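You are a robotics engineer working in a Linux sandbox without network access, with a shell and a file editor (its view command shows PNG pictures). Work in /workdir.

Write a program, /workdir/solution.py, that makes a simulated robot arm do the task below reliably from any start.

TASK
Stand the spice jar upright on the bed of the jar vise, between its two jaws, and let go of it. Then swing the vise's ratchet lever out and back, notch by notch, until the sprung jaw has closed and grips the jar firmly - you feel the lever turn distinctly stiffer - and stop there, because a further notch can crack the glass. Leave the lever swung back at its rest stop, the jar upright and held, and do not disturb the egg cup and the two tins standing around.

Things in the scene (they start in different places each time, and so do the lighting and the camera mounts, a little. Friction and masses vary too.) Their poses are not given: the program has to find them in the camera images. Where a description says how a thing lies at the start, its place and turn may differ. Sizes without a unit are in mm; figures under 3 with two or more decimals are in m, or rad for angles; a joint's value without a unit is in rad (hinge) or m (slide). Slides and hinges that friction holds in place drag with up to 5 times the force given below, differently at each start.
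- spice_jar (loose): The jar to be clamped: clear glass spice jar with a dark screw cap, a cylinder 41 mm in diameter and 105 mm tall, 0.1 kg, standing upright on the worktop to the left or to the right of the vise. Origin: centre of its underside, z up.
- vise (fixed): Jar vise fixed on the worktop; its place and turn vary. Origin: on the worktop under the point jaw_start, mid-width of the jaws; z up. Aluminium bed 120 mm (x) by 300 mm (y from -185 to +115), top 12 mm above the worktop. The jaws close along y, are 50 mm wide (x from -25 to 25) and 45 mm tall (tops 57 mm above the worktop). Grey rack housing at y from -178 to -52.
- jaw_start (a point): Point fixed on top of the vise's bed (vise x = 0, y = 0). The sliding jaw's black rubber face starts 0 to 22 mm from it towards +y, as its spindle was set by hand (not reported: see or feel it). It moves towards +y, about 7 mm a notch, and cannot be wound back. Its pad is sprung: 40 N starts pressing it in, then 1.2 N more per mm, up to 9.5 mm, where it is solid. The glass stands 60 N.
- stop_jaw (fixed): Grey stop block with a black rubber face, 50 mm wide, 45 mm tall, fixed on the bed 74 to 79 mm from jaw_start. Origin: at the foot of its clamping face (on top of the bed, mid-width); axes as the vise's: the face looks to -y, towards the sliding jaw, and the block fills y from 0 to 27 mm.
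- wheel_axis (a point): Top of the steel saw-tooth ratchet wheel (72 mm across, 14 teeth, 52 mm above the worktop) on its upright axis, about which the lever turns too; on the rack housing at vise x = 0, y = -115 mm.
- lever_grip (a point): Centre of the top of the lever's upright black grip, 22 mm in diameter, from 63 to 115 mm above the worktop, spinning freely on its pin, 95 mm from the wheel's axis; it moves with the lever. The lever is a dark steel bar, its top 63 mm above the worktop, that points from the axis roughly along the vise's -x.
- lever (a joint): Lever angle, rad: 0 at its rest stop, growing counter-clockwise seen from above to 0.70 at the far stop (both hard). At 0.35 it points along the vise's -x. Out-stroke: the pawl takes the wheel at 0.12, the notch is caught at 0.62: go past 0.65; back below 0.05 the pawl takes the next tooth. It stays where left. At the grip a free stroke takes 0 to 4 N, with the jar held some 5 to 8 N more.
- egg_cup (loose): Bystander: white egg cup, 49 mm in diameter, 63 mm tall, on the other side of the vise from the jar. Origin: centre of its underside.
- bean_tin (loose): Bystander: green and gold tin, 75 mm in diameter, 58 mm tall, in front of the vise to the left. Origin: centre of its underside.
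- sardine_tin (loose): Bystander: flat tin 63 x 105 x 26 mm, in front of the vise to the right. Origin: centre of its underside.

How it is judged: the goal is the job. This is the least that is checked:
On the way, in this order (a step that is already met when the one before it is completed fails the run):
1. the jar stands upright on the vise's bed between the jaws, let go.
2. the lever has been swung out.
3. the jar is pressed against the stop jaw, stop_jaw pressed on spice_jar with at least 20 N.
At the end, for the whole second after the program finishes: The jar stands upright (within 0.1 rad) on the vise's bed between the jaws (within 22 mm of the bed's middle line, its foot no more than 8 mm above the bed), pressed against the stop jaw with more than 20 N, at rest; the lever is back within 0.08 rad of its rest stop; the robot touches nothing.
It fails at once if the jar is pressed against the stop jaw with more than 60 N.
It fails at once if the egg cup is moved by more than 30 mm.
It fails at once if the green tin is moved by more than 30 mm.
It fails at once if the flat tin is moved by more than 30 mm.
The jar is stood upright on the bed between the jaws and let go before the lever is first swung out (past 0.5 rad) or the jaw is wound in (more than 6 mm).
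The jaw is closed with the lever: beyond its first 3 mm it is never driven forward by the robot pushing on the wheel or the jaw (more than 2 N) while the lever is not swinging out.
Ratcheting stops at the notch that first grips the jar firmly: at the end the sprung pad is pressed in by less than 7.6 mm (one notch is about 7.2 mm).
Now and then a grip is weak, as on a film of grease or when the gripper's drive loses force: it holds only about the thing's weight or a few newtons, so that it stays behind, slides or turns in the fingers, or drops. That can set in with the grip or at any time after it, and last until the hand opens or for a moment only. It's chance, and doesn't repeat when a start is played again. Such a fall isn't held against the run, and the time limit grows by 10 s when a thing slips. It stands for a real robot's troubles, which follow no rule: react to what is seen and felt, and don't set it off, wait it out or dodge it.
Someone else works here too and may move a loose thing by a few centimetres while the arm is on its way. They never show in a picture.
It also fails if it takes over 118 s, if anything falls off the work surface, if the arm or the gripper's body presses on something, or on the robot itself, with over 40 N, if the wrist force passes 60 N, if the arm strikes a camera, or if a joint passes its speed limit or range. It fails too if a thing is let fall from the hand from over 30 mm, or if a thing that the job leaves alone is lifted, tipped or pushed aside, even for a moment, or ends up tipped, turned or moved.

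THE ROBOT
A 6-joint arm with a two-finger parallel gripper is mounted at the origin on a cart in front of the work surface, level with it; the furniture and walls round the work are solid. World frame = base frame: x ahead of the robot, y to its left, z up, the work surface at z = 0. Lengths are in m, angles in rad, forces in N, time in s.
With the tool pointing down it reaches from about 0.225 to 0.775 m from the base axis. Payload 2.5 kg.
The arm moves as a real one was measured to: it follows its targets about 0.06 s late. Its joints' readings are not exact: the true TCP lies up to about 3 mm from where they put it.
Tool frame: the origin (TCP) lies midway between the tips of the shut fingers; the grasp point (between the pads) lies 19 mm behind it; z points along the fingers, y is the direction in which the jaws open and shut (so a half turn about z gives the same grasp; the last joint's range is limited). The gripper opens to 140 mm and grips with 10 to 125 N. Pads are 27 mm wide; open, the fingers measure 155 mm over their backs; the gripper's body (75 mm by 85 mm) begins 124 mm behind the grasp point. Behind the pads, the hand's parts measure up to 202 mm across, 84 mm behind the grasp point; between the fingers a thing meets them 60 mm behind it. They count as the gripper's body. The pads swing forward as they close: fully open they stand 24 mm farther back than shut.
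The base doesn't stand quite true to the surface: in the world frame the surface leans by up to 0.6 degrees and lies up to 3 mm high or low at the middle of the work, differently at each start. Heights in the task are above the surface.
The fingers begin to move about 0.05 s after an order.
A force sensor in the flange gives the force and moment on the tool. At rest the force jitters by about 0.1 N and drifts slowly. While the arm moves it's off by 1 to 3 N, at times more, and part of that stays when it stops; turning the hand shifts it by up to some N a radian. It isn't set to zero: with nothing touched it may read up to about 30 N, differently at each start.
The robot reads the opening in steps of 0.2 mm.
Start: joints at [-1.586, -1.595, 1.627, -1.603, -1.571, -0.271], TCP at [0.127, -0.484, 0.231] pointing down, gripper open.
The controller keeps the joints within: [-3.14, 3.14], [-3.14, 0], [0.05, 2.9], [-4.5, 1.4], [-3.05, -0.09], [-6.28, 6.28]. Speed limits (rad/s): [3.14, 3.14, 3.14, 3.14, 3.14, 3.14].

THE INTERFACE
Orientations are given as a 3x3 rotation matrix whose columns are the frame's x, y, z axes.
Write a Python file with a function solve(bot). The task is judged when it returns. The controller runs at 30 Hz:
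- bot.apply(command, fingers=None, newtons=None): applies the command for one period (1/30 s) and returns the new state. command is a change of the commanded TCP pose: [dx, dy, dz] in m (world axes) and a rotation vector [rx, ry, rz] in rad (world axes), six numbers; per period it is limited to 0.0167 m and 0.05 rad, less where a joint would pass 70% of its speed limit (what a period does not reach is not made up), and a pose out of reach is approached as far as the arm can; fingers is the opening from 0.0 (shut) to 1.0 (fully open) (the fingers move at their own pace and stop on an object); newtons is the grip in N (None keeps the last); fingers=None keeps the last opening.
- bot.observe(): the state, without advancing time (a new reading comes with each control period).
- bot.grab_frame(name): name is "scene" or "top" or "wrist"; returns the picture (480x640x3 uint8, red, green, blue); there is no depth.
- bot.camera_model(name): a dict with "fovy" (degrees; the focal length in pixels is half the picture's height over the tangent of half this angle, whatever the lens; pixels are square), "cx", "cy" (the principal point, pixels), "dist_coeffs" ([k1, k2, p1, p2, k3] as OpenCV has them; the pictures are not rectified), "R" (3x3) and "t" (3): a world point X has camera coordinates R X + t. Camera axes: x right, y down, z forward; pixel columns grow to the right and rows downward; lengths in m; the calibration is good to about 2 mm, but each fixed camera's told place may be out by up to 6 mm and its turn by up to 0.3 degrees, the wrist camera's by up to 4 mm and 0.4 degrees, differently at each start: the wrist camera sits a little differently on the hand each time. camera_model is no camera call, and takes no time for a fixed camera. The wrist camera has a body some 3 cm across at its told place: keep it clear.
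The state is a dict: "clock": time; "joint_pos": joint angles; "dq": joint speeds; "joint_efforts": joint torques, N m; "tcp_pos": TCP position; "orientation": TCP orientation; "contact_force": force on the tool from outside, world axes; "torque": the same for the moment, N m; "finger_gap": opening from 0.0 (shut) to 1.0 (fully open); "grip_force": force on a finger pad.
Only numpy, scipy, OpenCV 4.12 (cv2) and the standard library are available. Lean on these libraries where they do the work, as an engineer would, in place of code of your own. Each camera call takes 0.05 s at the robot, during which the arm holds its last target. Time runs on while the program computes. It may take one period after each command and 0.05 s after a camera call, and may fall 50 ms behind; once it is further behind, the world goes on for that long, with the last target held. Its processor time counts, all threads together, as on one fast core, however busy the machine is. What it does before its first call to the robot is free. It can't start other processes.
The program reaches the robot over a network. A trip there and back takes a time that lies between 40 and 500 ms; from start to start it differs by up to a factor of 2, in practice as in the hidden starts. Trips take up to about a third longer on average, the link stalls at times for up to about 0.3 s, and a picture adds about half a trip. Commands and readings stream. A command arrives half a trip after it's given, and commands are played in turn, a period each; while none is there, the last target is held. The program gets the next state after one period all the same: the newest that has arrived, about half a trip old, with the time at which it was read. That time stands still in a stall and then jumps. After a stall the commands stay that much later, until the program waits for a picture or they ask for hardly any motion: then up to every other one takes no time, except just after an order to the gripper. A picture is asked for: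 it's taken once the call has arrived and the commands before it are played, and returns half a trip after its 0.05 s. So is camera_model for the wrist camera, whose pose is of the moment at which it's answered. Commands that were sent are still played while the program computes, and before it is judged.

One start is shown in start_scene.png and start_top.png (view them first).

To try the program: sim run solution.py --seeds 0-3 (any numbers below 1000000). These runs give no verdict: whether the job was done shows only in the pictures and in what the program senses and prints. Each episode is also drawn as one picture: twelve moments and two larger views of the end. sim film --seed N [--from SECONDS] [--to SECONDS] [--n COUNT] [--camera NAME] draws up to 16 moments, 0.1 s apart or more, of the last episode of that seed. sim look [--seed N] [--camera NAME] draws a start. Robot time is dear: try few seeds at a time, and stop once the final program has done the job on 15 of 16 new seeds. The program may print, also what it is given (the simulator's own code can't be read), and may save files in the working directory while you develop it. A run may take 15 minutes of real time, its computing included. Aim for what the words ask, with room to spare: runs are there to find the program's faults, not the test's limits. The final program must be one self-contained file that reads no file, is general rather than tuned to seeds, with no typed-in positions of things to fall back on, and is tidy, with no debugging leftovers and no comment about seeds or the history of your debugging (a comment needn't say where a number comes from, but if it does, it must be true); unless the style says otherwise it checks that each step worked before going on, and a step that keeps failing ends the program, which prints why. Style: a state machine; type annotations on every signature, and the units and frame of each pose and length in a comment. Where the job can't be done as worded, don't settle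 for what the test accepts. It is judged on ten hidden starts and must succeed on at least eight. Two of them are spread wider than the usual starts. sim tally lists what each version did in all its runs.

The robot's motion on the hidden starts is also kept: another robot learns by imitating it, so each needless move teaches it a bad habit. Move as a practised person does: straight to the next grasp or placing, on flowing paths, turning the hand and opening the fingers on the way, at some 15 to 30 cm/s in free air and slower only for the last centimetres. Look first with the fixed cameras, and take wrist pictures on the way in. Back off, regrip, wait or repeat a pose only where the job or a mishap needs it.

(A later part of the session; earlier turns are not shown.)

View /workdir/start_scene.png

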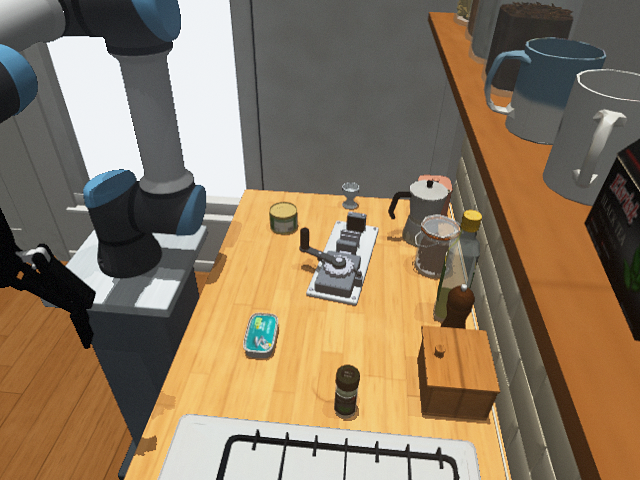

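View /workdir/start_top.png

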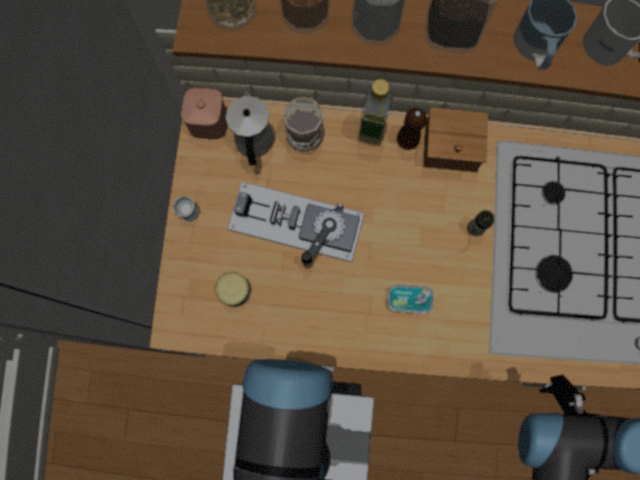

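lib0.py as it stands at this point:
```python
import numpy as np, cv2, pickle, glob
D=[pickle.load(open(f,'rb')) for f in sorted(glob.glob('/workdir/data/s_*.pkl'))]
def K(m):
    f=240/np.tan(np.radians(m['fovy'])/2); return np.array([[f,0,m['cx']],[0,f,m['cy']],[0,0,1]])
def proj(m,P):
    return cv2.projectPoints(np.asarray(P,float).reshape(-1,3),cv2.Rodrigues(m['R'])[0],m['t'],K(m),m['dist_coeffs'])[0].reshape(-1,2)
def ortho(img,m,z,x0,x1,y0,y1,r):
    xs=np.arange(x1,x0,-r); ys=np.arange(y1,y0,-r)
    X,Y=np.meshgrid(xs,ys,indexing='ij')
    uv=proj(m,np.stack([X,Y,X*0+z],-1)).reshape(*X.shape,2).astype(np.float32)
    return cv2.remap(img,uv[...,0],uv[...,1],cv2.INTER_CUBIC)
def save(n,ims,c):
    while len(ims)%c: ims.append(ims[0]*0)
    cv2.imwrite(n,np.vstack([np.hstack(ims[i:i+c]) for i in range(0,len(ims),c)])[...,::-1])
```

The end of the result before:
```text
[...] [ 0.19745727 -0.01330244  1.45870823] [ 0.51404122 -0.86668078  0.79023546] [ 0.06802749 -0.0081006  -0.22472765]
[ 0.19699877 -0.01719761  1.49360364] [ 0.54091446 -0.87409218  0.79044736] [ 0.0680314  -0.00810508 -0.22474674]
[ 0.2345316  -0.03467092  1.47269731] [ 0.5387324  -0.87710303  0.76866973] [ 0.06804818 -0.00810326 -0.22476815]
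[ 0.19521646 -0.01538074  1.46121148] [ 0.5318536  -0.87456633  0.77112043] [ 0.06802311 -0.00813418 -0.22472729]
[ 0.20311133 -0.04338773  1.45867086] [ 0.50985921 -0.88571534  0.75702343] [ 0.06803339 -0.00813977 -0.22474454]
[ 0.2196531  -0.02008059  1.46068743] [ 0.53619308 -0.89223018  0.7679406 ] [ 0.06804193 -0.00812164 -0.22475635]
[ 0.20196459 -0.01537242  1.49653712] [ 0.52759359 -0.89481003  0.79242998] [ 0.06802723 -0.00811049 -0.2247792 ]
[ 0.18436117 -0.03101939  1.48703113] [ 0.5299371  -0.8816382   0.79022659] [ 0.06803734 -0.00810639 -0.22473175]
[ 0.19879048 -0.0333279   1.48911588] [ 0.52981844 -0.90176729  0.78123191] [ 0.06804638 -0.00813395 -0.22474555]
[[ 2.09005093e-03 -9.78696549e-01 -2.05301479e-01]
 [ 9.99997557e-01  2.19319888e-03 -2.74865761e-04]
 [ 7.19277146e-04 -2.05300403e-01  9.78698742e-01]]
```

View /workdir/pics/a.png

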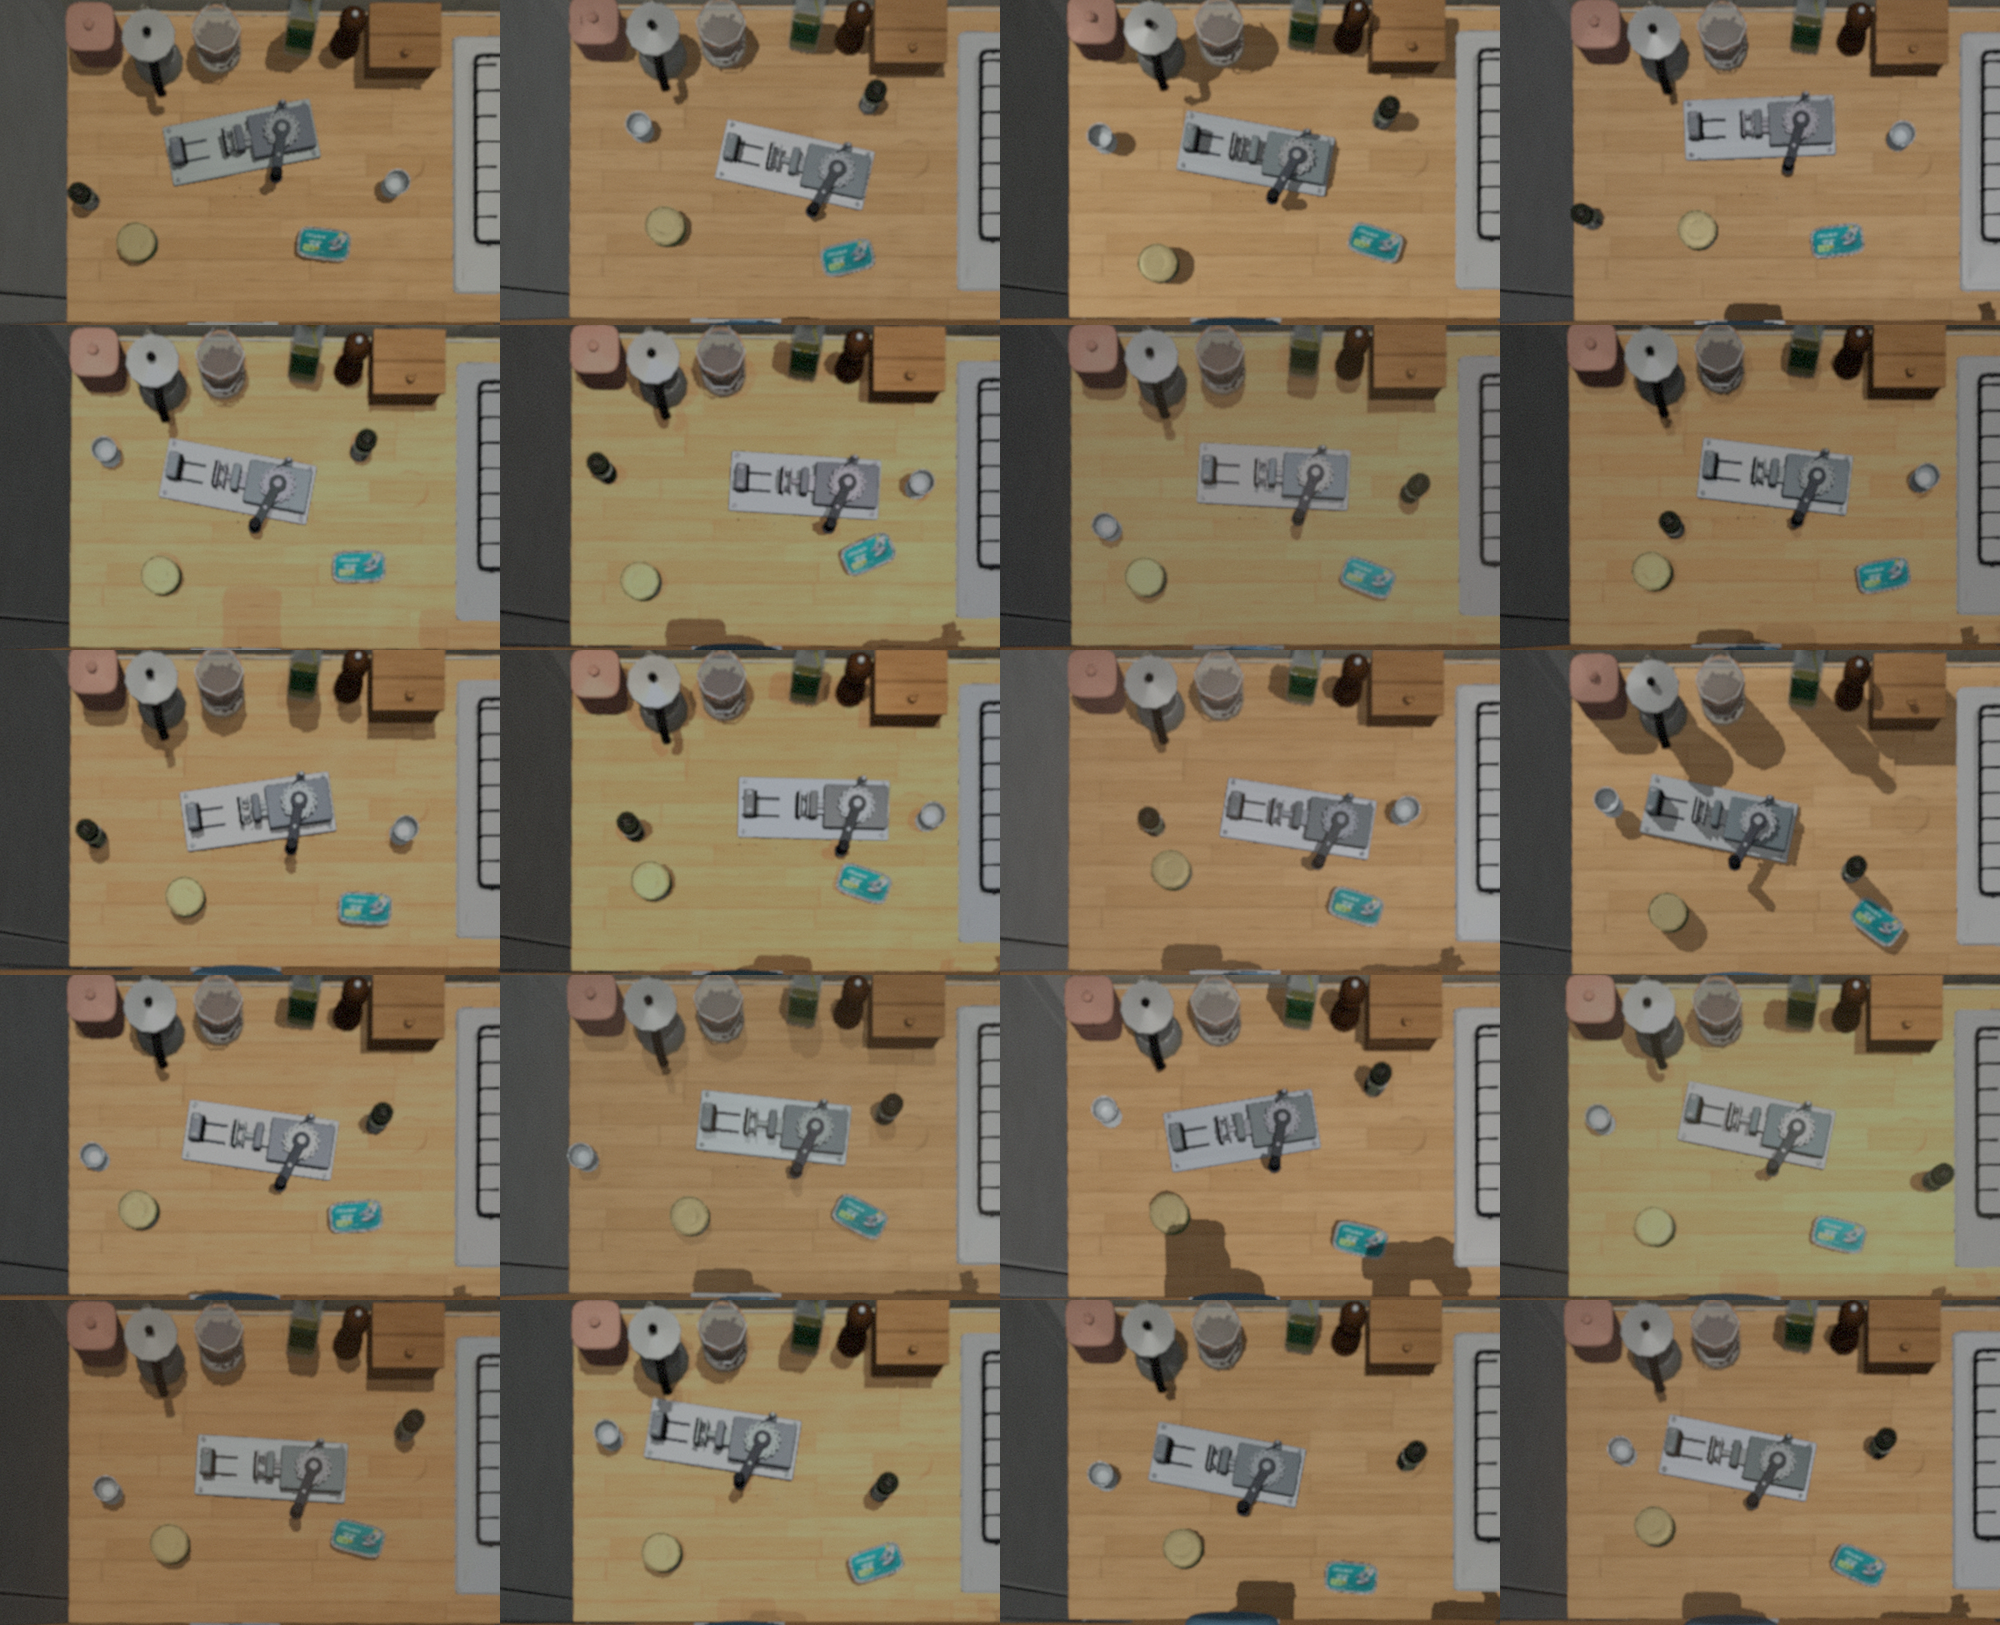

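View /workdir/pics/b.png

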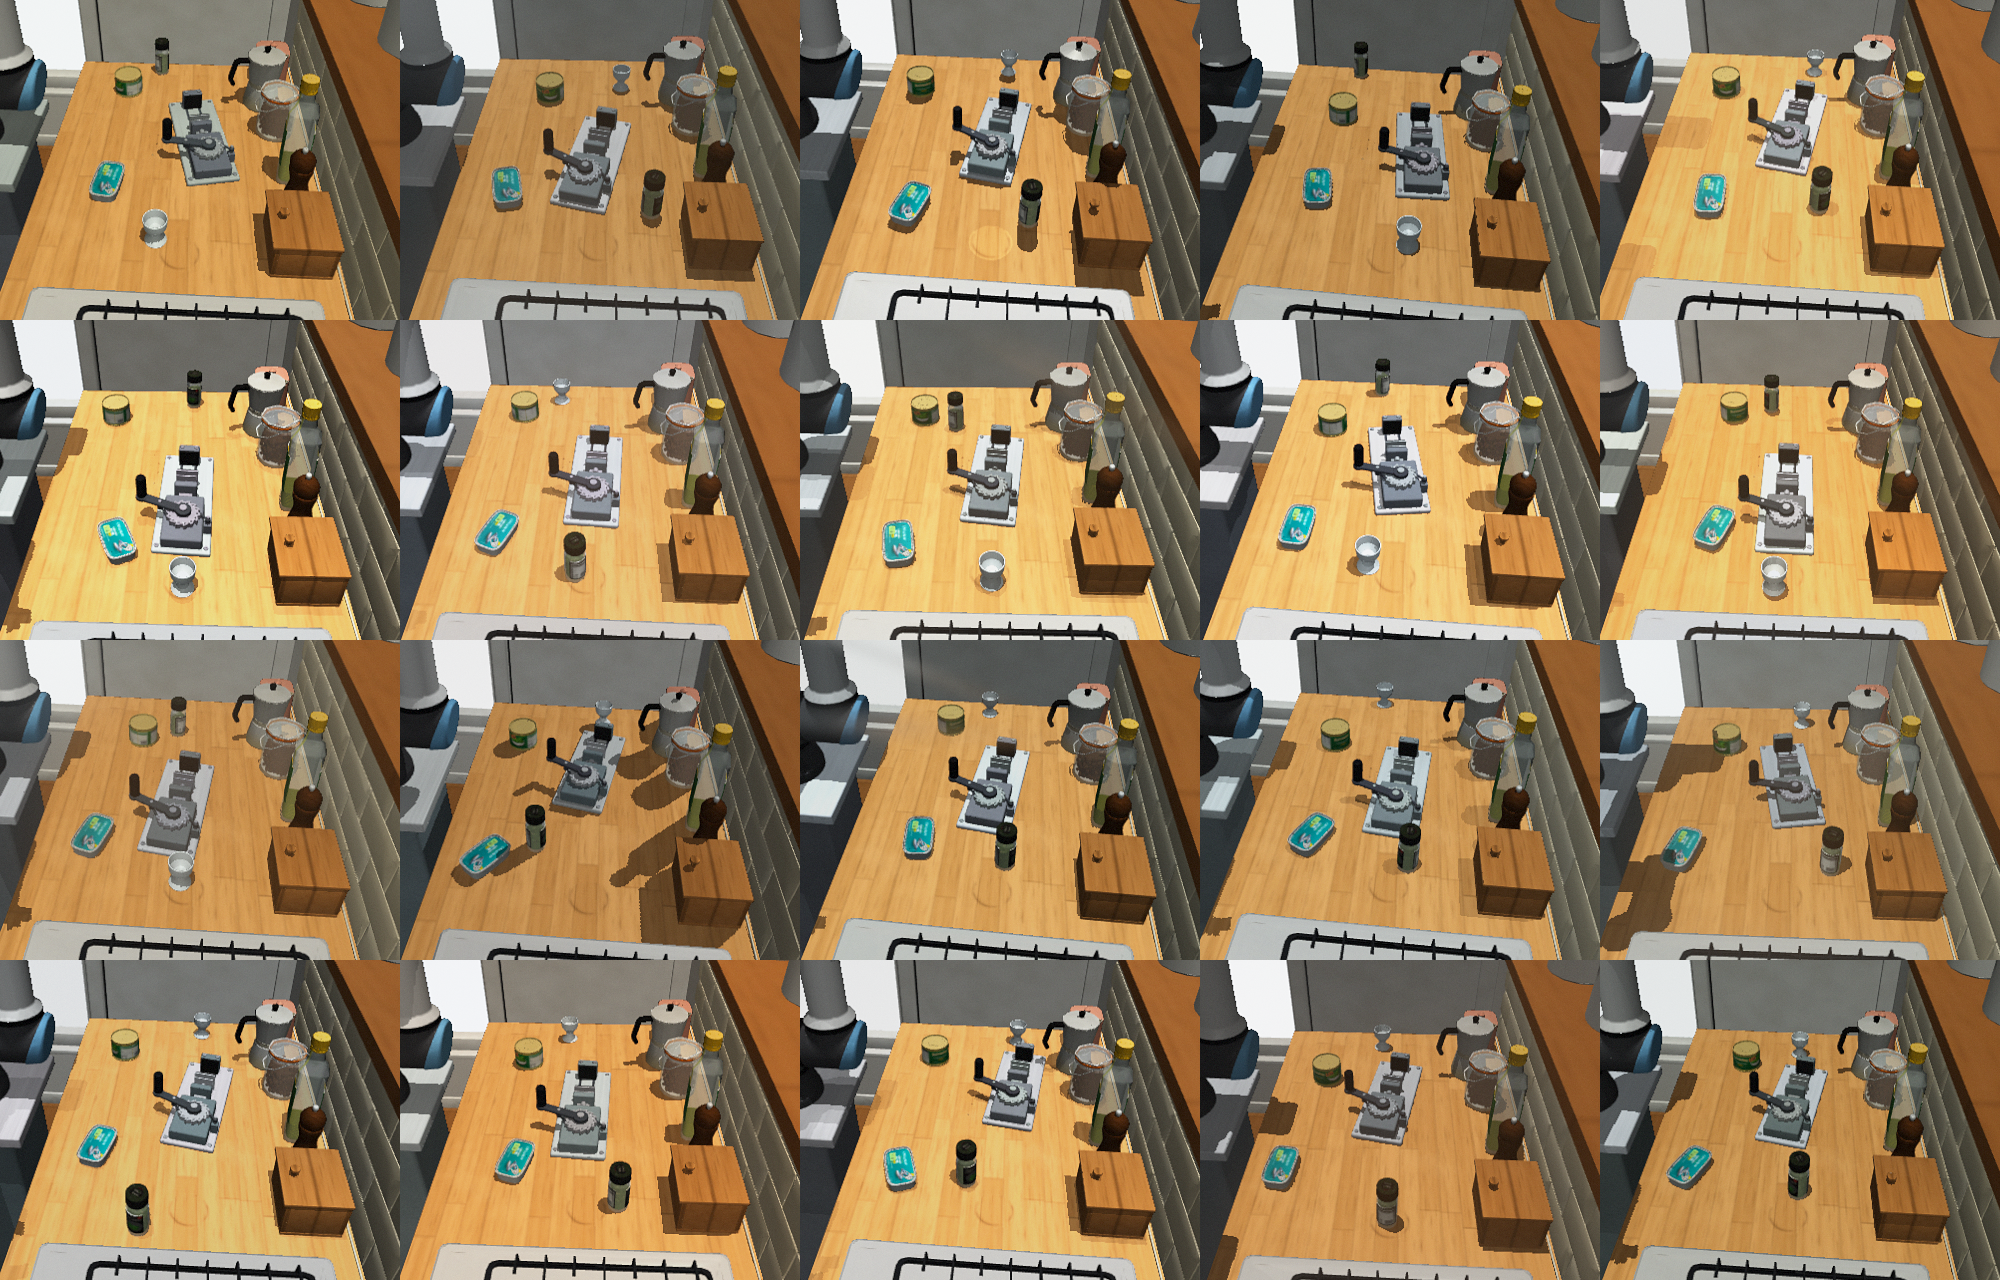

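```bash
cd /workdir; cat > p1.py <<'E'
from lib0 import *
import time
class View:
    def __init__(s,img,m):
        s.K=K(m); s.img=cv2.undistort(img,s.K,m['dist_coeffs']).astype(np.float32)
        s.P=s.K@np.c_[m['R'],m['t']]; s.eye=-m['R'].T@m['t']
    def project(s,X):
        h=X@s.P[:,:3].T+s.P[:,3]; return h[...,:2]/h[...,2:]
    def plan(s,img,z,org,yaw,cell,shape):
        c,n=np.cos(yaw)*cell,np.sin(yaw)*cell
        G=np.array([[c,-n,org[0]],[n,c,org[1]],[0,0,z],[0,0,1]])
        return cv2.warpPerspective(img,s.P@G,shape,flags=cv2.INTER_LINEAR|cv2.WARP_INVERSE_MAP,borderMode=cv2.BORDER_REPLICATE)
def tri(vs,uvs):
    X=cv2.triangulatePoints(vs[0].P,vs[1].P,np.array(uvs[0],float),np.array(uvs[1],float)); return (X[:3]/X[3]).ravel()
if __name__=='__main__':
    d=D[0]; vs=[View(d['top'],d['top_m']),View(d['scene'],d['scene_m'])]
    cv2.imwrite('pics/a.png',cv2.resize(np.hstack([v.img for v in vs])[...,::-1],None,fx=1.5,fy=1.5))
    for n,a,b in [('shelf corner',(143,53),(411,11)),('bottle cap',(357,66),(460,208)),('moka knob',(222,105),(418,177)),('moka handle',(232,153),(386,190)),('box corner',(411,130),(415,323)),('mill',(397,88),(455,280)),('jar',(162,240),(312,171))]:
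        a=cv2.undistortPoints(np.array([[a]],float),vs[0].K,d['top_m']['dist_coeffs'],P=vs[0].K).ravel()
        print(n,tri(vs,[a,b]).round(3))
E
python3 p1.py
cat > ex1.py <<'E'
import numpy as np, cv2, pickle
from scipy.spatial.transform import Rotation as Ro
def down(yaw):
    c,s=np.cos(yaw),np.sin(yaw); return np.array([[c,s,0],[s,-c,0],[0,0,-1.]])
def solve(bot):
    s=bot.observe(); p=s['tcp_pos'].copy(); R=s['orientation'].copy(); log=[]; pics=[]
    def go(q,Q,T,f=None):
        nonlocal p,R
        n=int(T*30); rv=Ro.from_matrix(Q@R.T).as_rotvec(); u=np.linspace(0,1,n+1); u=10*u**3-15*u**4+6*u**5
        for k in np.diff(u):
            log.append((p.copy(),bot.apply(np.r_[(np.array(q)-p0)*k if 0 else d*k,rv*k],f)))
        R=Q
    def mv(q,yaw,T,f=None):
        nonlocal p,R
        q=np.array(q);Q=down(yaw);n=int(T*30); rv=Ro.from_matrix(Q@R.T).as_rotvec(); u=np.linspace(0,1,n+1); u=10*u**3-15*u**4+6*u**5
        d=q-p
        for k in np.diff(u):
            p=p+d*k; log.append((p.copy(),bot.apply(np.r_[d*k,rv*k],f)))
        R=Q
    def pic():
        for i in range(4): log.append((p.copy(),bot.apply(np.zeros(6))))
        im=bot.grab_frame('wrist'); s=bot.observe(); m=bot.camera_model('wrist'); pics.append((im,m,s)); print(p,s['tcp_pos']-p,s['joint_pos'],s['finger_gap'])
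    mv([.47,.31,.22],0,4,.6); pic()
    mv([.47,.31,.14],0,1); pic()
    mv([.53,.05,.2],.2,2); pic()
    mv([.53,.10,.13],.2,1); pic()
    mv([.47,-.04,.14],.2,1.5,.16); pic()
    pickle.dump((log,pics),open('/workdir/ex1.pkl','wb'))
    cv2.imwrite('/workdir/pics/b.png',np.vstack([np.hstack([x[0] for x in pics[:3]]),np.hstack([x[0] for x in pics[2:]])])[...,::-1])
E
sim run ex1.py --seeds 1
```

View /workdir/pics/b.png

```text
shelf corner [0.682 0.254 0.531]
bottle cap [ 0.77  -0.099  0.259]
moka knob [0.73  0.182 0.163]
moka handle [0.64  0.165 0.13 ]
box corner [ 0.695 -0.228  0.073]
mill [ 0.763 -0.19   0.155]
jar [0.453 0.319 0.097]
seed 1: stopped at 3.98 s: the arm or the gripper's body pressed on something with over 40 N (gripper body on fridge_c15) (3.98 s)
  peaks (forces smoothed over 0.04 s; joint_speed as a share of its limit): {'wrist_N': 50.45, 'joint_speed': 0.44}
seed 1 drawn, picture: /workdir/pics/film_21_1.png
1 run
[ WARN:0@0.051] global loadsave.cpp:1063 imwrite_ Unsupported depth image for selected encoder is fallbacked to CV_8U.
```

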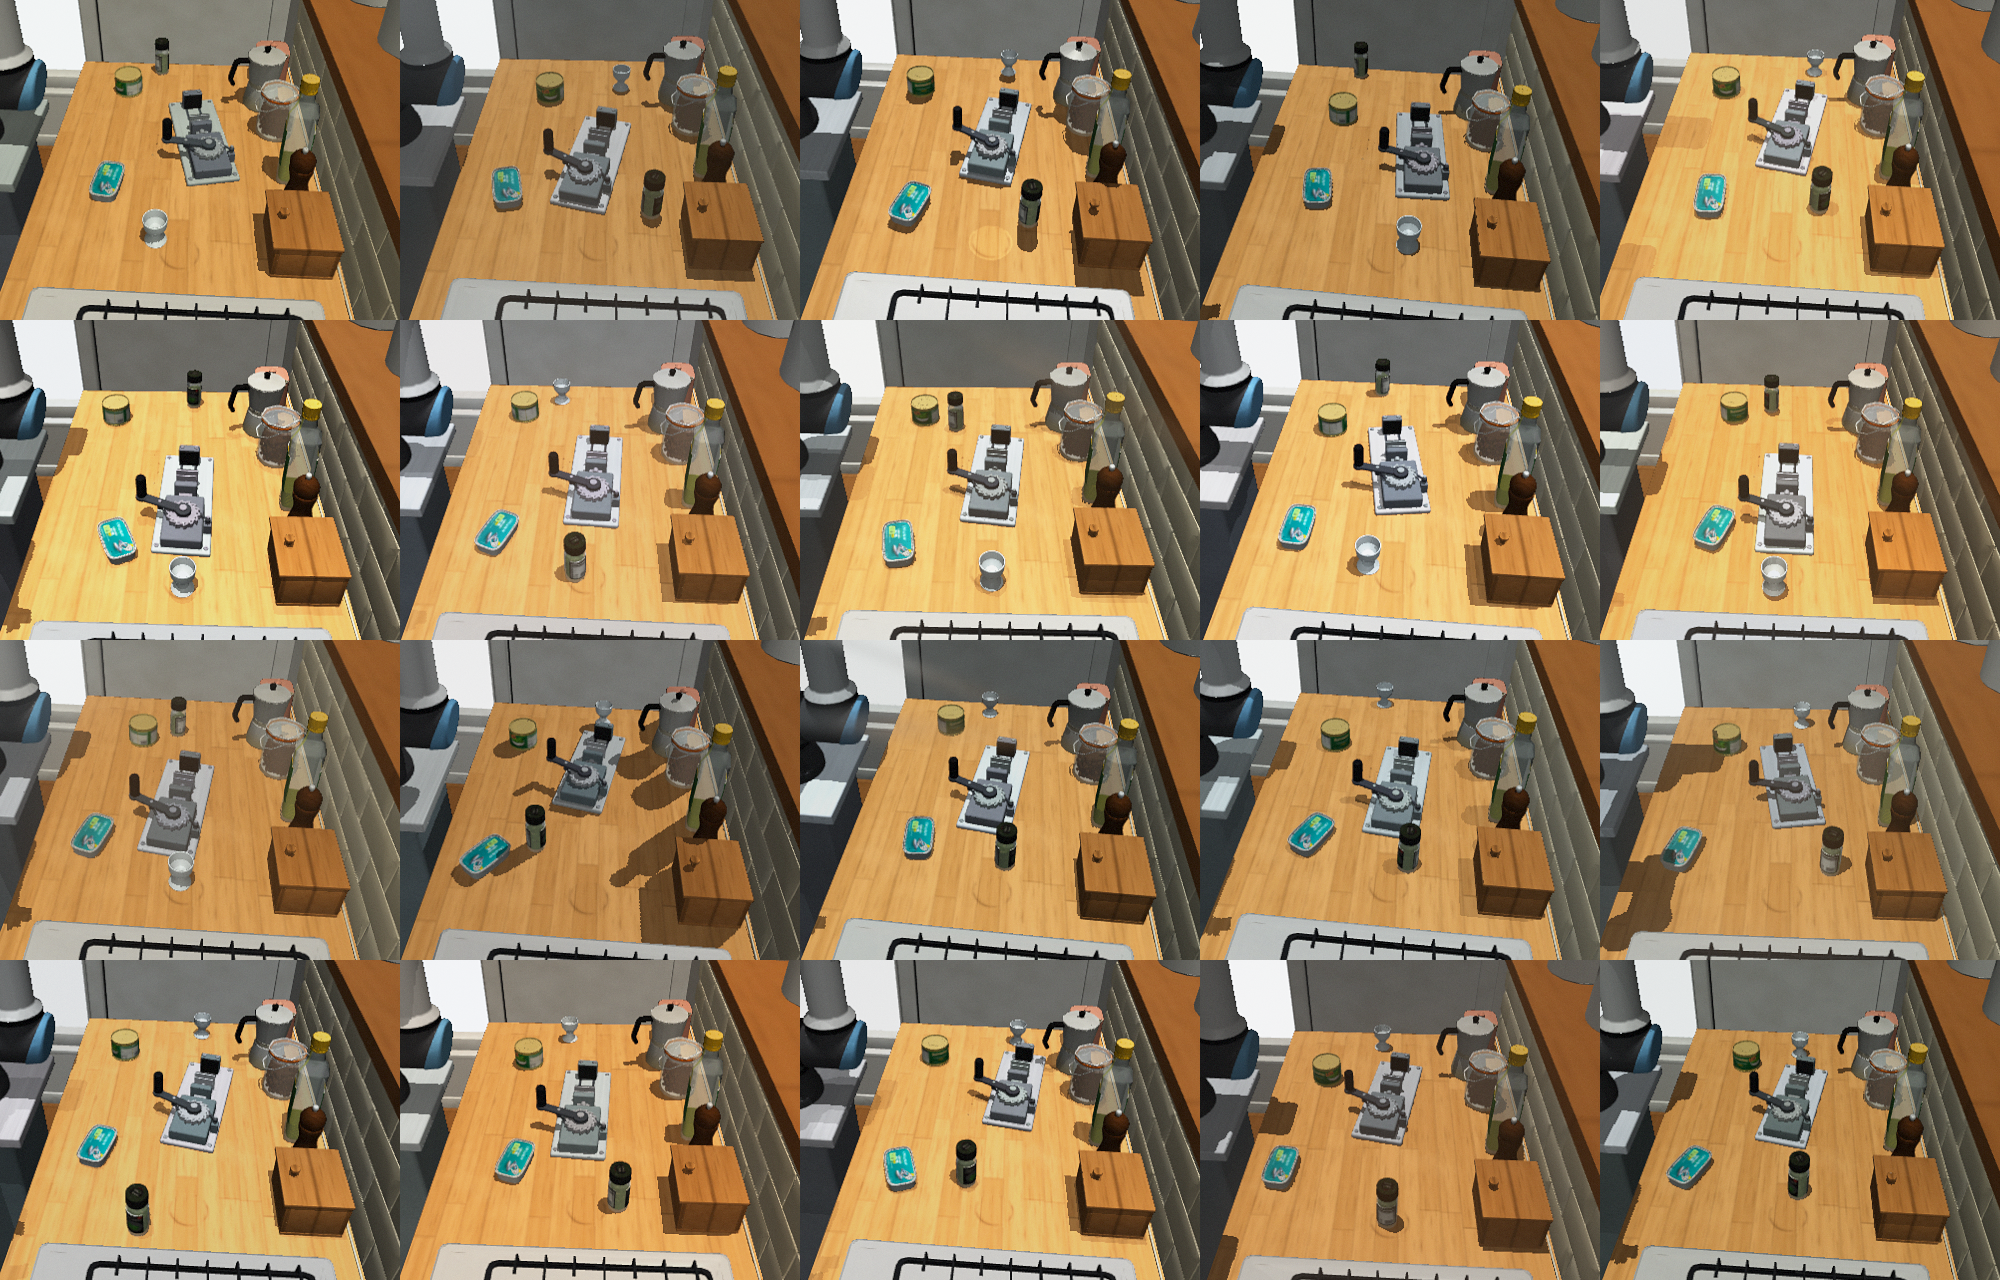

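View /workdir/pics/film_21_1.png

View /workdir/pics/a.png

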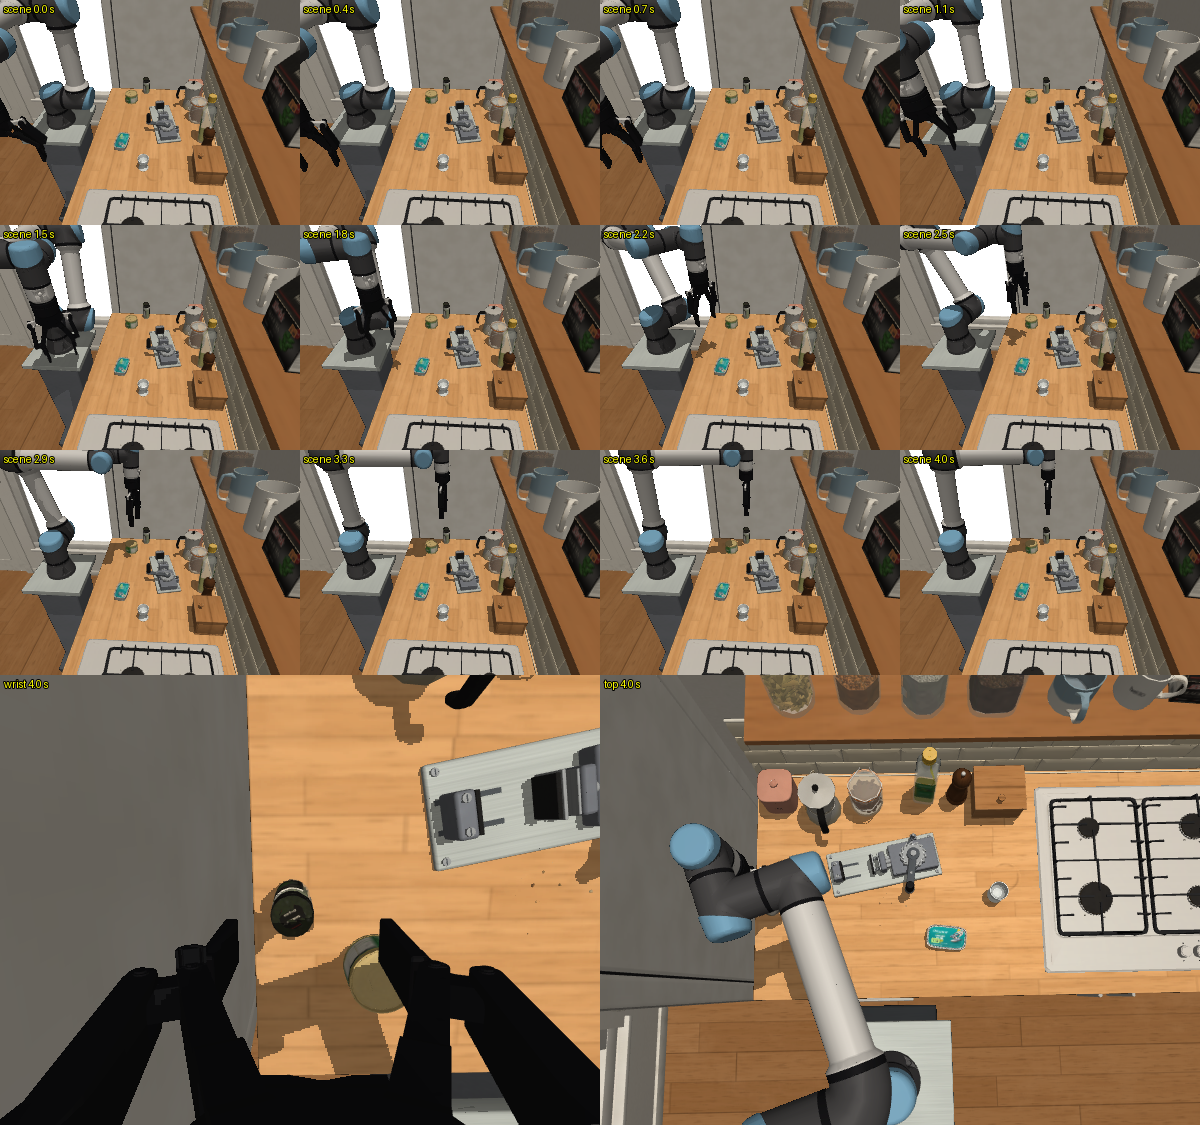

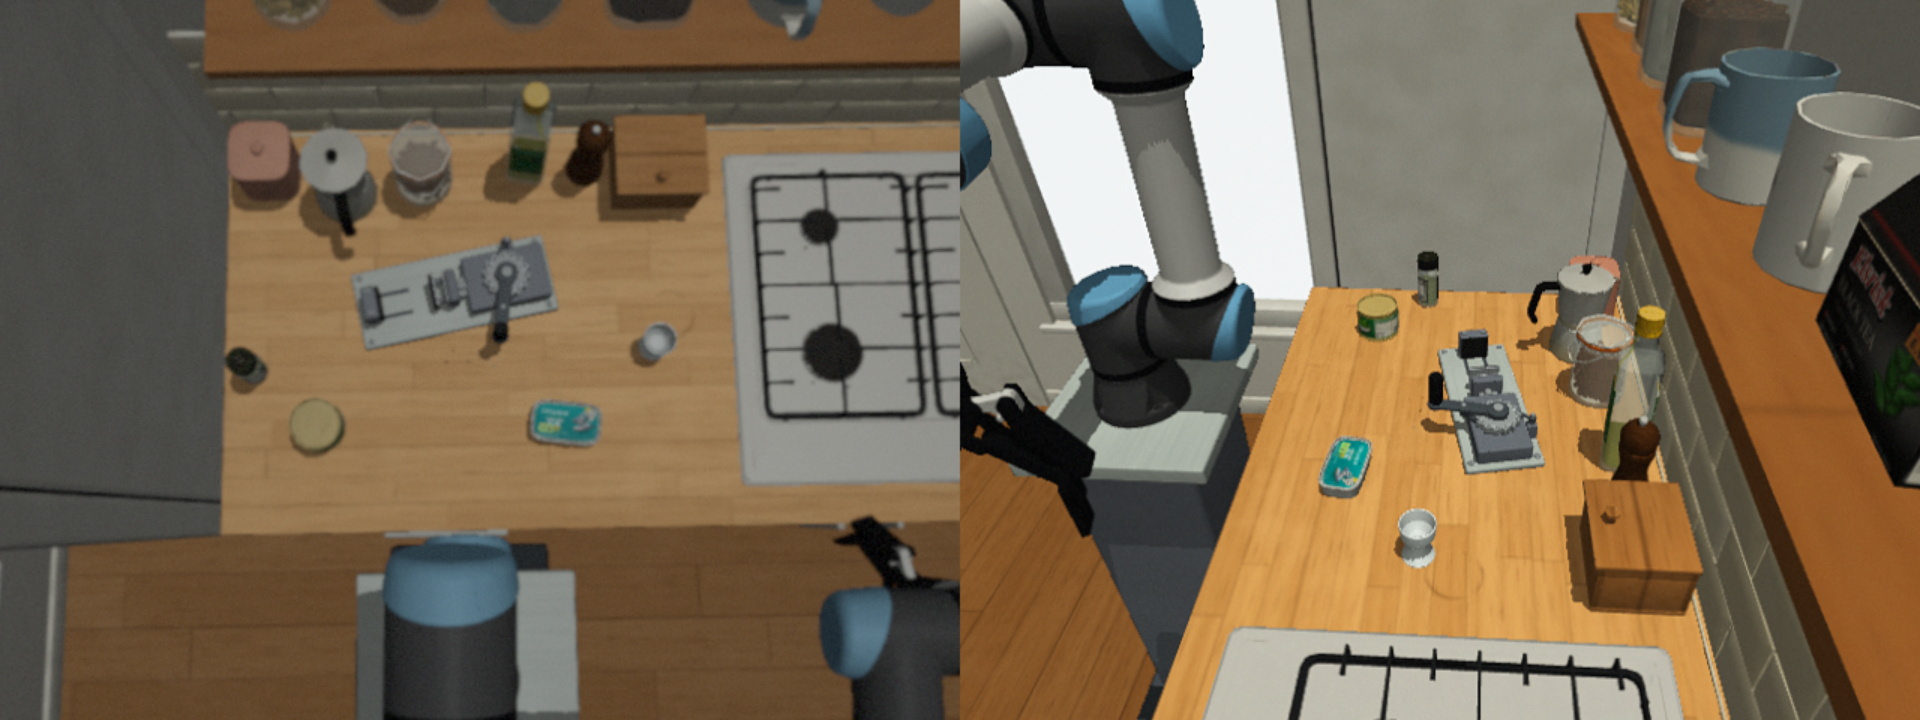

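```bash
cd /workdir; cat > p2.py <<'E'
from p1 import *
CELL=.003; ORG=np.array([.2,-.55]); SH=(200,370)
def disc(r):
    n=int(np.ceil(r)); y,x=np.mgrid[-n:n+1,-n:n+1]; return np.clip(r+.5-np.hypot(x,y),0,1).astype(np.float32)
def mean_in(a,r0,r1):
    k=disc(r1)
    if r0>0:
        i=disc(r0); k=k-np.pad(i,(len(k)-len(i))//2)
    return cv2.filter2D(a,-1,k/k.sum())
def warmth(im): return (im[...,0]-im[...,2])/(im[...,0]+im[...,2]+10)
def find_vise(top):
    w=warmth(top.img); pl=top.plan(w,0.012,ORG,0,CELL,SH); wood=np.percentile(pl,70)
    grey=np.clip(1.5-2*w/wood,0,1); lum=top.img.mean(2)
    best=(-1,)
    c=ORG+CELL*np.array(SH)/2; cell=.004;N=200
    for yaw in np.radians(np.arange(-90,90,3)):
        Rz=np.array([[np.cos(yaw),-np.sin(yaw)],[np.sin(yaw),np.cos(yaw)]])
        o=c-Rz@[N*cell/2]*np.ones(1) if 0 else c-Rz@np.full(2,N*cell/2)
        g=top.plan(grey,.012,o,yaw,cell,(N,N))
        a=cv2.blur(g,(31,75)); b=cv2.blur(g,(39,83)); s=a-(b*39*83-a*31*75)/(39*83-31*75)
        _,v,_,l=cv2.minMaxLoc(s)
        if v>best[0]: best=(v,o+Rz@np.array(l)*cell+Rz@[0,.035],yaw)
    return best
def find_wall(top,vise):
    pl=top.plan(warmth(top.img),0,ORG,0,CELL,SH)
    prof=np.median(pl[20:140],axis=1); wood=np.percentile(pl,70)
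    return ORG[1]+CELL*np.nonzero(prof>wood/2)[0].max()
def find_jar(top,scene,vise,wall):
    maps=[]
    for v,z in((top,.1),(scene,.094)):
        L=np.log(v.plan(v.img.max(2),z,ORG,0,CELL,SH)+10)
        maps.append(mean_in(L,.026/CELL,.036/CELL)-mean_in(L,0,.017/CELL))
    s=np.minimum(*maps)+.3*(maps[0]+maps[1])
    Y,X=np.mgrid[:SH[1],:SH[0]]; P=ORG+CELL*np.stack([X,Y],-1)
    c,n=np.cos(vise[2]),np.sin(vise[2]); q=(P-vise[1])@np.array([[c,-n],[n,c]])
    s[(q[...,0]>-.12)&(q[...,0]<.06)&(q[...,1]>-.185)&(q[...,1]<.115)]=-1
    s[P[...,1]>wall]=-1
    out=[]
    for i in range(3):
        _,v,_,l=cv2.minMaxLoc(s); out.append((round(v,2),P[l[1],l[0]].round(3).tolist(),[round(float(m[l[1],l[0]]),2) for m in maps])); cv2.circle(s,l,15,-1,-1)
    return out
if __name__=='__main__':
  for d in D:
    t=time.process_time()
    top,scene=View(d['top'],d['top_m']),View(d['scene'],d['scene_m'])
    v=find_vise(top); w=find_wall(top,v); j=find_jar(top,scene,v,w)
    print(round(v[0],2),v[1].round(3),round(v[2],2),round(w,3),j,round(time.process_time()-t,2))
E
python3 p2.py
```

```text
0.93 [0.555 0.053] 0.21 -0.193 [(0.94, [0.437, -0.496], [0.57, 0.66]), (0.91, [0.62, -0.502], [0.63, 0.55]), (0.77, [0.677, -0.319], [0.47, 0.51])] 0.12
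0.92 [ 0.524 -0.054] -0.21 -0.193 [(1.5, [0.635, -0.229], [1.0, 0.92]), (0.71, [0.758, -0.196], [0.43, 0.51]), (0.67, [0.464, -0.499], [0.47, 0.41])] 0.08
0.92 [0.548 0.025] -0.16 -0.193 [(1.85, [0.605, -0.262], [1.09, 1.44]), (0.94, [0.461, -0.502], [0.59, 0.6]), (0.8, [0.644, -0.505], [0.54, 0.49])] 0.08
0.94 [0.592 0.017] 0.05 -0.193 [(0.96, [0.758, -0.193], [0.59, 0.65]), (0.84, [0.461, -0.505], [0.54, 0.52]), (0.74, [0.683, -0.334], [0.56, 0.44])] 0.08
0.92 [0.544 0.06 ] -0.21 -0.193 [(1.57, [0.596, -0.214], [1.01, 0.97]), (0.77, [0.431, -0.499], [0.48, 0.49]), (0.69, [0.677, -0.328], [0.47, 0.42])] 0.08
0.94 [ 0.528 -0.074] -0.05 -0.193 [(0.95, [0.437, -0.502], [0.58, 0.64]), (0.78, [0.68, -0.331], [0.57, 0.47]), (0.76, [0.62, -0.505], [0.48, 0.48])] 0.08
0.94 [ 0.547 -0.01 ] -0.05 -0.193 [(1.19, [0.509, -0.313], [0.68, 1.03]), (0.7, [0.761, -0.193], [0.42, 0.49]), (0.65, [0.68, -0.325], [0.44, 0.4])] 0.08
0.93 [ 0.55  -0.013] -0.1 -0.193 [(0.88, [0.761, -0.193], [0.55, 0.56]), (0.88, [0.68, -0.328], [0.7, 0.51]), (0.88, [0.644, -0.505], [0.63, 0.53])] 0.08
0.92 [0.522 0.02 ] 0.16 -0.193 [(1.05, [0.758, -0.193], [0.64, 0.73]), (0.85, [0.677, -0.322], [0.54, 0.53]), (0.84, [0.461, -0.496], [0.52, 0.55])] 0.08
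0.91 [ 0.532 -0.088] 0.0 -0.193 [(0.66, [0.683, -0.331], [0.53, 0.39]), (0.64, [0.434, -0.502], [0.43, 0.39]), (0.59, [0.758, -0.202], [0.37, 0.37])] 0.08
0.94 [ 0.518 -0.06 ] -0.16 -0.193 [(0.77, [0.461, -0.496], [0.53, 0.47]), (0.63, [0.758, -0.193], [0.39, 0.41]), (0.62, [0.641, -0.499], [0.42, 0.38])] 0.08
0.93 [0.52  0.098] -0.21 -0.193 [(1.92, [0.404, -0.199], [1.16, 1.37]), (0.94, [0.752, -0.196], [0.59, 0.59]), (0.83, [0.455, -0.502], [0.52, 0.52])] 0.08
0.91 [0.522 0.017] -0.16 -0.193 [(1.76, [0.548, -0.247], [1.09, 1.14]), (0.88, [0.464, -0.502], [0.55, 0.55]), (0.8, [0.758, -0.193], [0.48, 0.58])] 0.08
0.94 [ 0.546 -0.013] -0.1 -0.193 [(1.37, [0.566, -0.268], [0.75, 1.32]), (0.76, [0.461, -0.502], [0.47, 0.5]), (0.7, [0.644, -0.505], [0.44, 0.44])] 0.08
0.92 [0.533 0.05 ] 0.16 -0.193 [(1.47, [0.623, -0.244], [1.07, 0.89]), (0.61, [0.461, -0.493], [0.51, 0.35]), (0.57, [0.644, -0.496], [0.37, 0.35])] 0.08
0.92 [0.556 0.021] -0.21 -0.193 [(1.23, [0.437, -0.364], [0.66, 1.23]), (0.89, [0.677, -0.322], [0.55, 0.59]), (0.89, [0.641, -0.508], [0.6, 0.55])] 0.08
0.93 [ 0.512 -0.005] -0.05 -0.193 [(1.44, [0.587, -0.307], [0.78, 1.44]), (0.73, [0.434, -0.499], [0.41, 0.67]), (0.68, [0.671, -0.328], [0.43, 0.43])] 0.08
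0.94 [0.574 0.089] -0.16 -0.193 [(1.76, [0.467, -0.256], [1.04, 1.39]), (0.99, [0.755, -0.199], [0.59, 0.74]), (0.91, [0.68, -0.328], [0.57, 0.57])] 0.08
0.92 [0.524 0.081] -0.16 -0.193 [(1.6, [0.524, -0.316], [1.0, 1.01]), (0.74, [0.431, -0.499], [0.47, 0.46]), (0.62, [0.647, -0.502], [0.45, 0.38])] 0.08
0.92 [0.54  0.061] -0.21 -0.193 [(1.71, [0.542, -0.253], [1.06, 1.12]), (0.99, [0.464, -0.499], [0.61, 0.63]), (0.99, [0.641, -0.502], [0.8, 0.58])] 0.08
```

```bash
cd /workdir; sed -i 's/np.median(pl\[20:140\],axis=1)/np.median(pl[:,20:140],axis=1)/' p2.py; python3 p2.py
```

```text
0.93 [0.555 0.053] 0.21 0.365 [(1.44, [0.452, 0.311], [0.89, 0.93]), (1.27, [0.65, 0.17], [0.81, 0.79]), (0.94, [0.437, -0.496], [0.57, 0.66])] 0.14
0.92 [ 0.524 -0.054] -0.21 0.362 [(1.5, [0.635, -0.229], [1.0, 0.92]), (0.77, [0.653, 0.161], [0.53, 0.47]), (0.71, [0.758, -0.196], [0.43, 0.51])] 0.08
0.92 [0.548 0.025] -0.16 0.365 [(1.85, [0.605, -0.262], [1.09, 1.44]), (0.94, [0.461, -0.502], [0.59, 0.6]), (0.87, [0.755, -0.187], [0.54, 0.55])] 0.08
0.94 [0.592 0.017] 0.05 0.353 [(1.43, [0.407, 0.302], [0.88, 0.97]), (1.22, [0.647, 0.155], [0.79, 0.76]), (0.96, [0.758, -0.193], [0.59, 0.65])] 0.08
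0.92 [0.544 0.06 ] -0.21 0.362 [(1.57, [0.596, -0.214], [1.01, 0.97]), (0.95, [0.641, 0.155], [0.69, 0.57]), (0.79, [0.695, 0.134], [0.56, 0.48])] 0.08
0.94 [ 0.528 -0.074] -0.05 0.359 [(1.65, [0.548, 0.281], [1.03, 1.06]), (1.26, [0.647, 0.161], [0.79, 0.79]), (0.95, [0.437, -0.502], [0.58, 0.64])] 0.08
0.94 [ 0.547 -0.01 ] -0.05 0.359 [(1.19, [0.509, -0.313], [0.68, 1.03]), (0.7, [0.761, -0.19], [0.43, 0.45]), (0.69, [0.65, 0.161], [0.42, 0.49])] 0.08
0.93 [ 0.55  -0.013] -0.1 0.362 [(1.82, [0.44, 0.143], [1.14, 1.14]), (0.89, [0.761, -0.19], [0.59, 0.55]), (0.88, [0.68, -0.328], [0.7, 0.51])] 0.08
0.92 [0.522 0.02 ] 0.16 0.362 [(1.77, [0.467, 0.299], [1.06, 1.3]), (1.14, [0.761, -0.187], [0.72, 0.71]), (0.91, [0.65, 0.17], [0.57, 0.58])] 0.08
0.91 [ 0.532 -0.088] 0.0 0.359 [(1.18, [0.488, 0.221], [0.79, 0.73]), (0.91, [0.653, 0.164], [0.71, 0.54]), (0.68, [0.704, 0.125], [0.43, 0.42])] 0.08
0.94 [ 0.518 -0.06 ] -0.16 0.362 [(1.27, [0.494, 0.188], [0.79, 0.83]), (0.78, [0.65, 0.164], [0.51, 0.48]), (0.77, [0.461, -0.496], [0.53, 0.47])] 0.08
0.93 [0.52  0.098] -0.21 0.356 [(1.92, [0.404, -0.199], [1.16, 1.37]), (1.11, [0.641, 0.164], [0.74, 0.69]), (0.94, [0.752, -0.196], [0.59, 0.59])] 0.08
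0.91 [0.522 0.017] -0.16 0.362 [(1.76, [0.548, -0.247], [1.09, 1.14]), (1.09, [0.65, 0.17], [0.74, 0.67]), (0.88, [0.758, -0.19], [0.55, 0.55])] 0.08
0.94 [ 0.546 -0.013] -0.1 0.362 [(1.37, [0.566, -0.268], [0.75, 1.32]), (0.76, [0.461, -0.502], [0.47, 0.5]), (0.71, [0.761, -0.187], [0.4, 0.64])] 0.08
0.92 [0.533 0.05 ] 0.16 0.365 [(1.47, [0.623, -0.244], [1.07, 0.89]), (0.82, [0.644, 0.173], [0.8, 0.45]), (0.61, [0.461, -0.493], [0.51, 0.35])] 0.08
0.92 [0.556 0.021] -0.21 0.365 [(1.23, [0.437, -0.364], [0.66, 1.23]), (0.89, [0.677, -0.322], [0.55, 0.59]), (0.89, [0.641, -0.508], [0.6, 0.55])] 0.08
0.93 [ 0.512 -0.005] -0.05 0.365 [(1.44, [0.587, -0.307], [0.78, 1.44]), (0.8, [0.644, 0.164], [0.43, 0.78]), (0.74, [0.692, 0.251], [0.36, 0.89])] 0.08
0.94 [0.574 0.089] -0.16 0.356 [(1.76, [0.467, -0.256], [1.04, 1.39]), (1.34, [0.65, 0.155], [0.86, 0.83]), (1.05, [0.701, 0.245], [0.65, 0.66])] 0.08
0.92 [0.524 0.081] -0.16 0.365 [(1.6, [0.524, -0.316], [1.0, 1.01]), (0.97, [0.65, 0.164], [0.75, 0.57]), (0.74, [0.431, -0.499], [0.47, 0.46])] 0.08
0.92 [0.54  0.061] -0.21 0.368 [(1.71, [0.542, -0.253], [1.06, 1.12]), (0.99, [0.464, -0.499], [0.61, 0.63]), (0.99, [0.641, -0.502], [0.8, 0.58])] 0.08
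```

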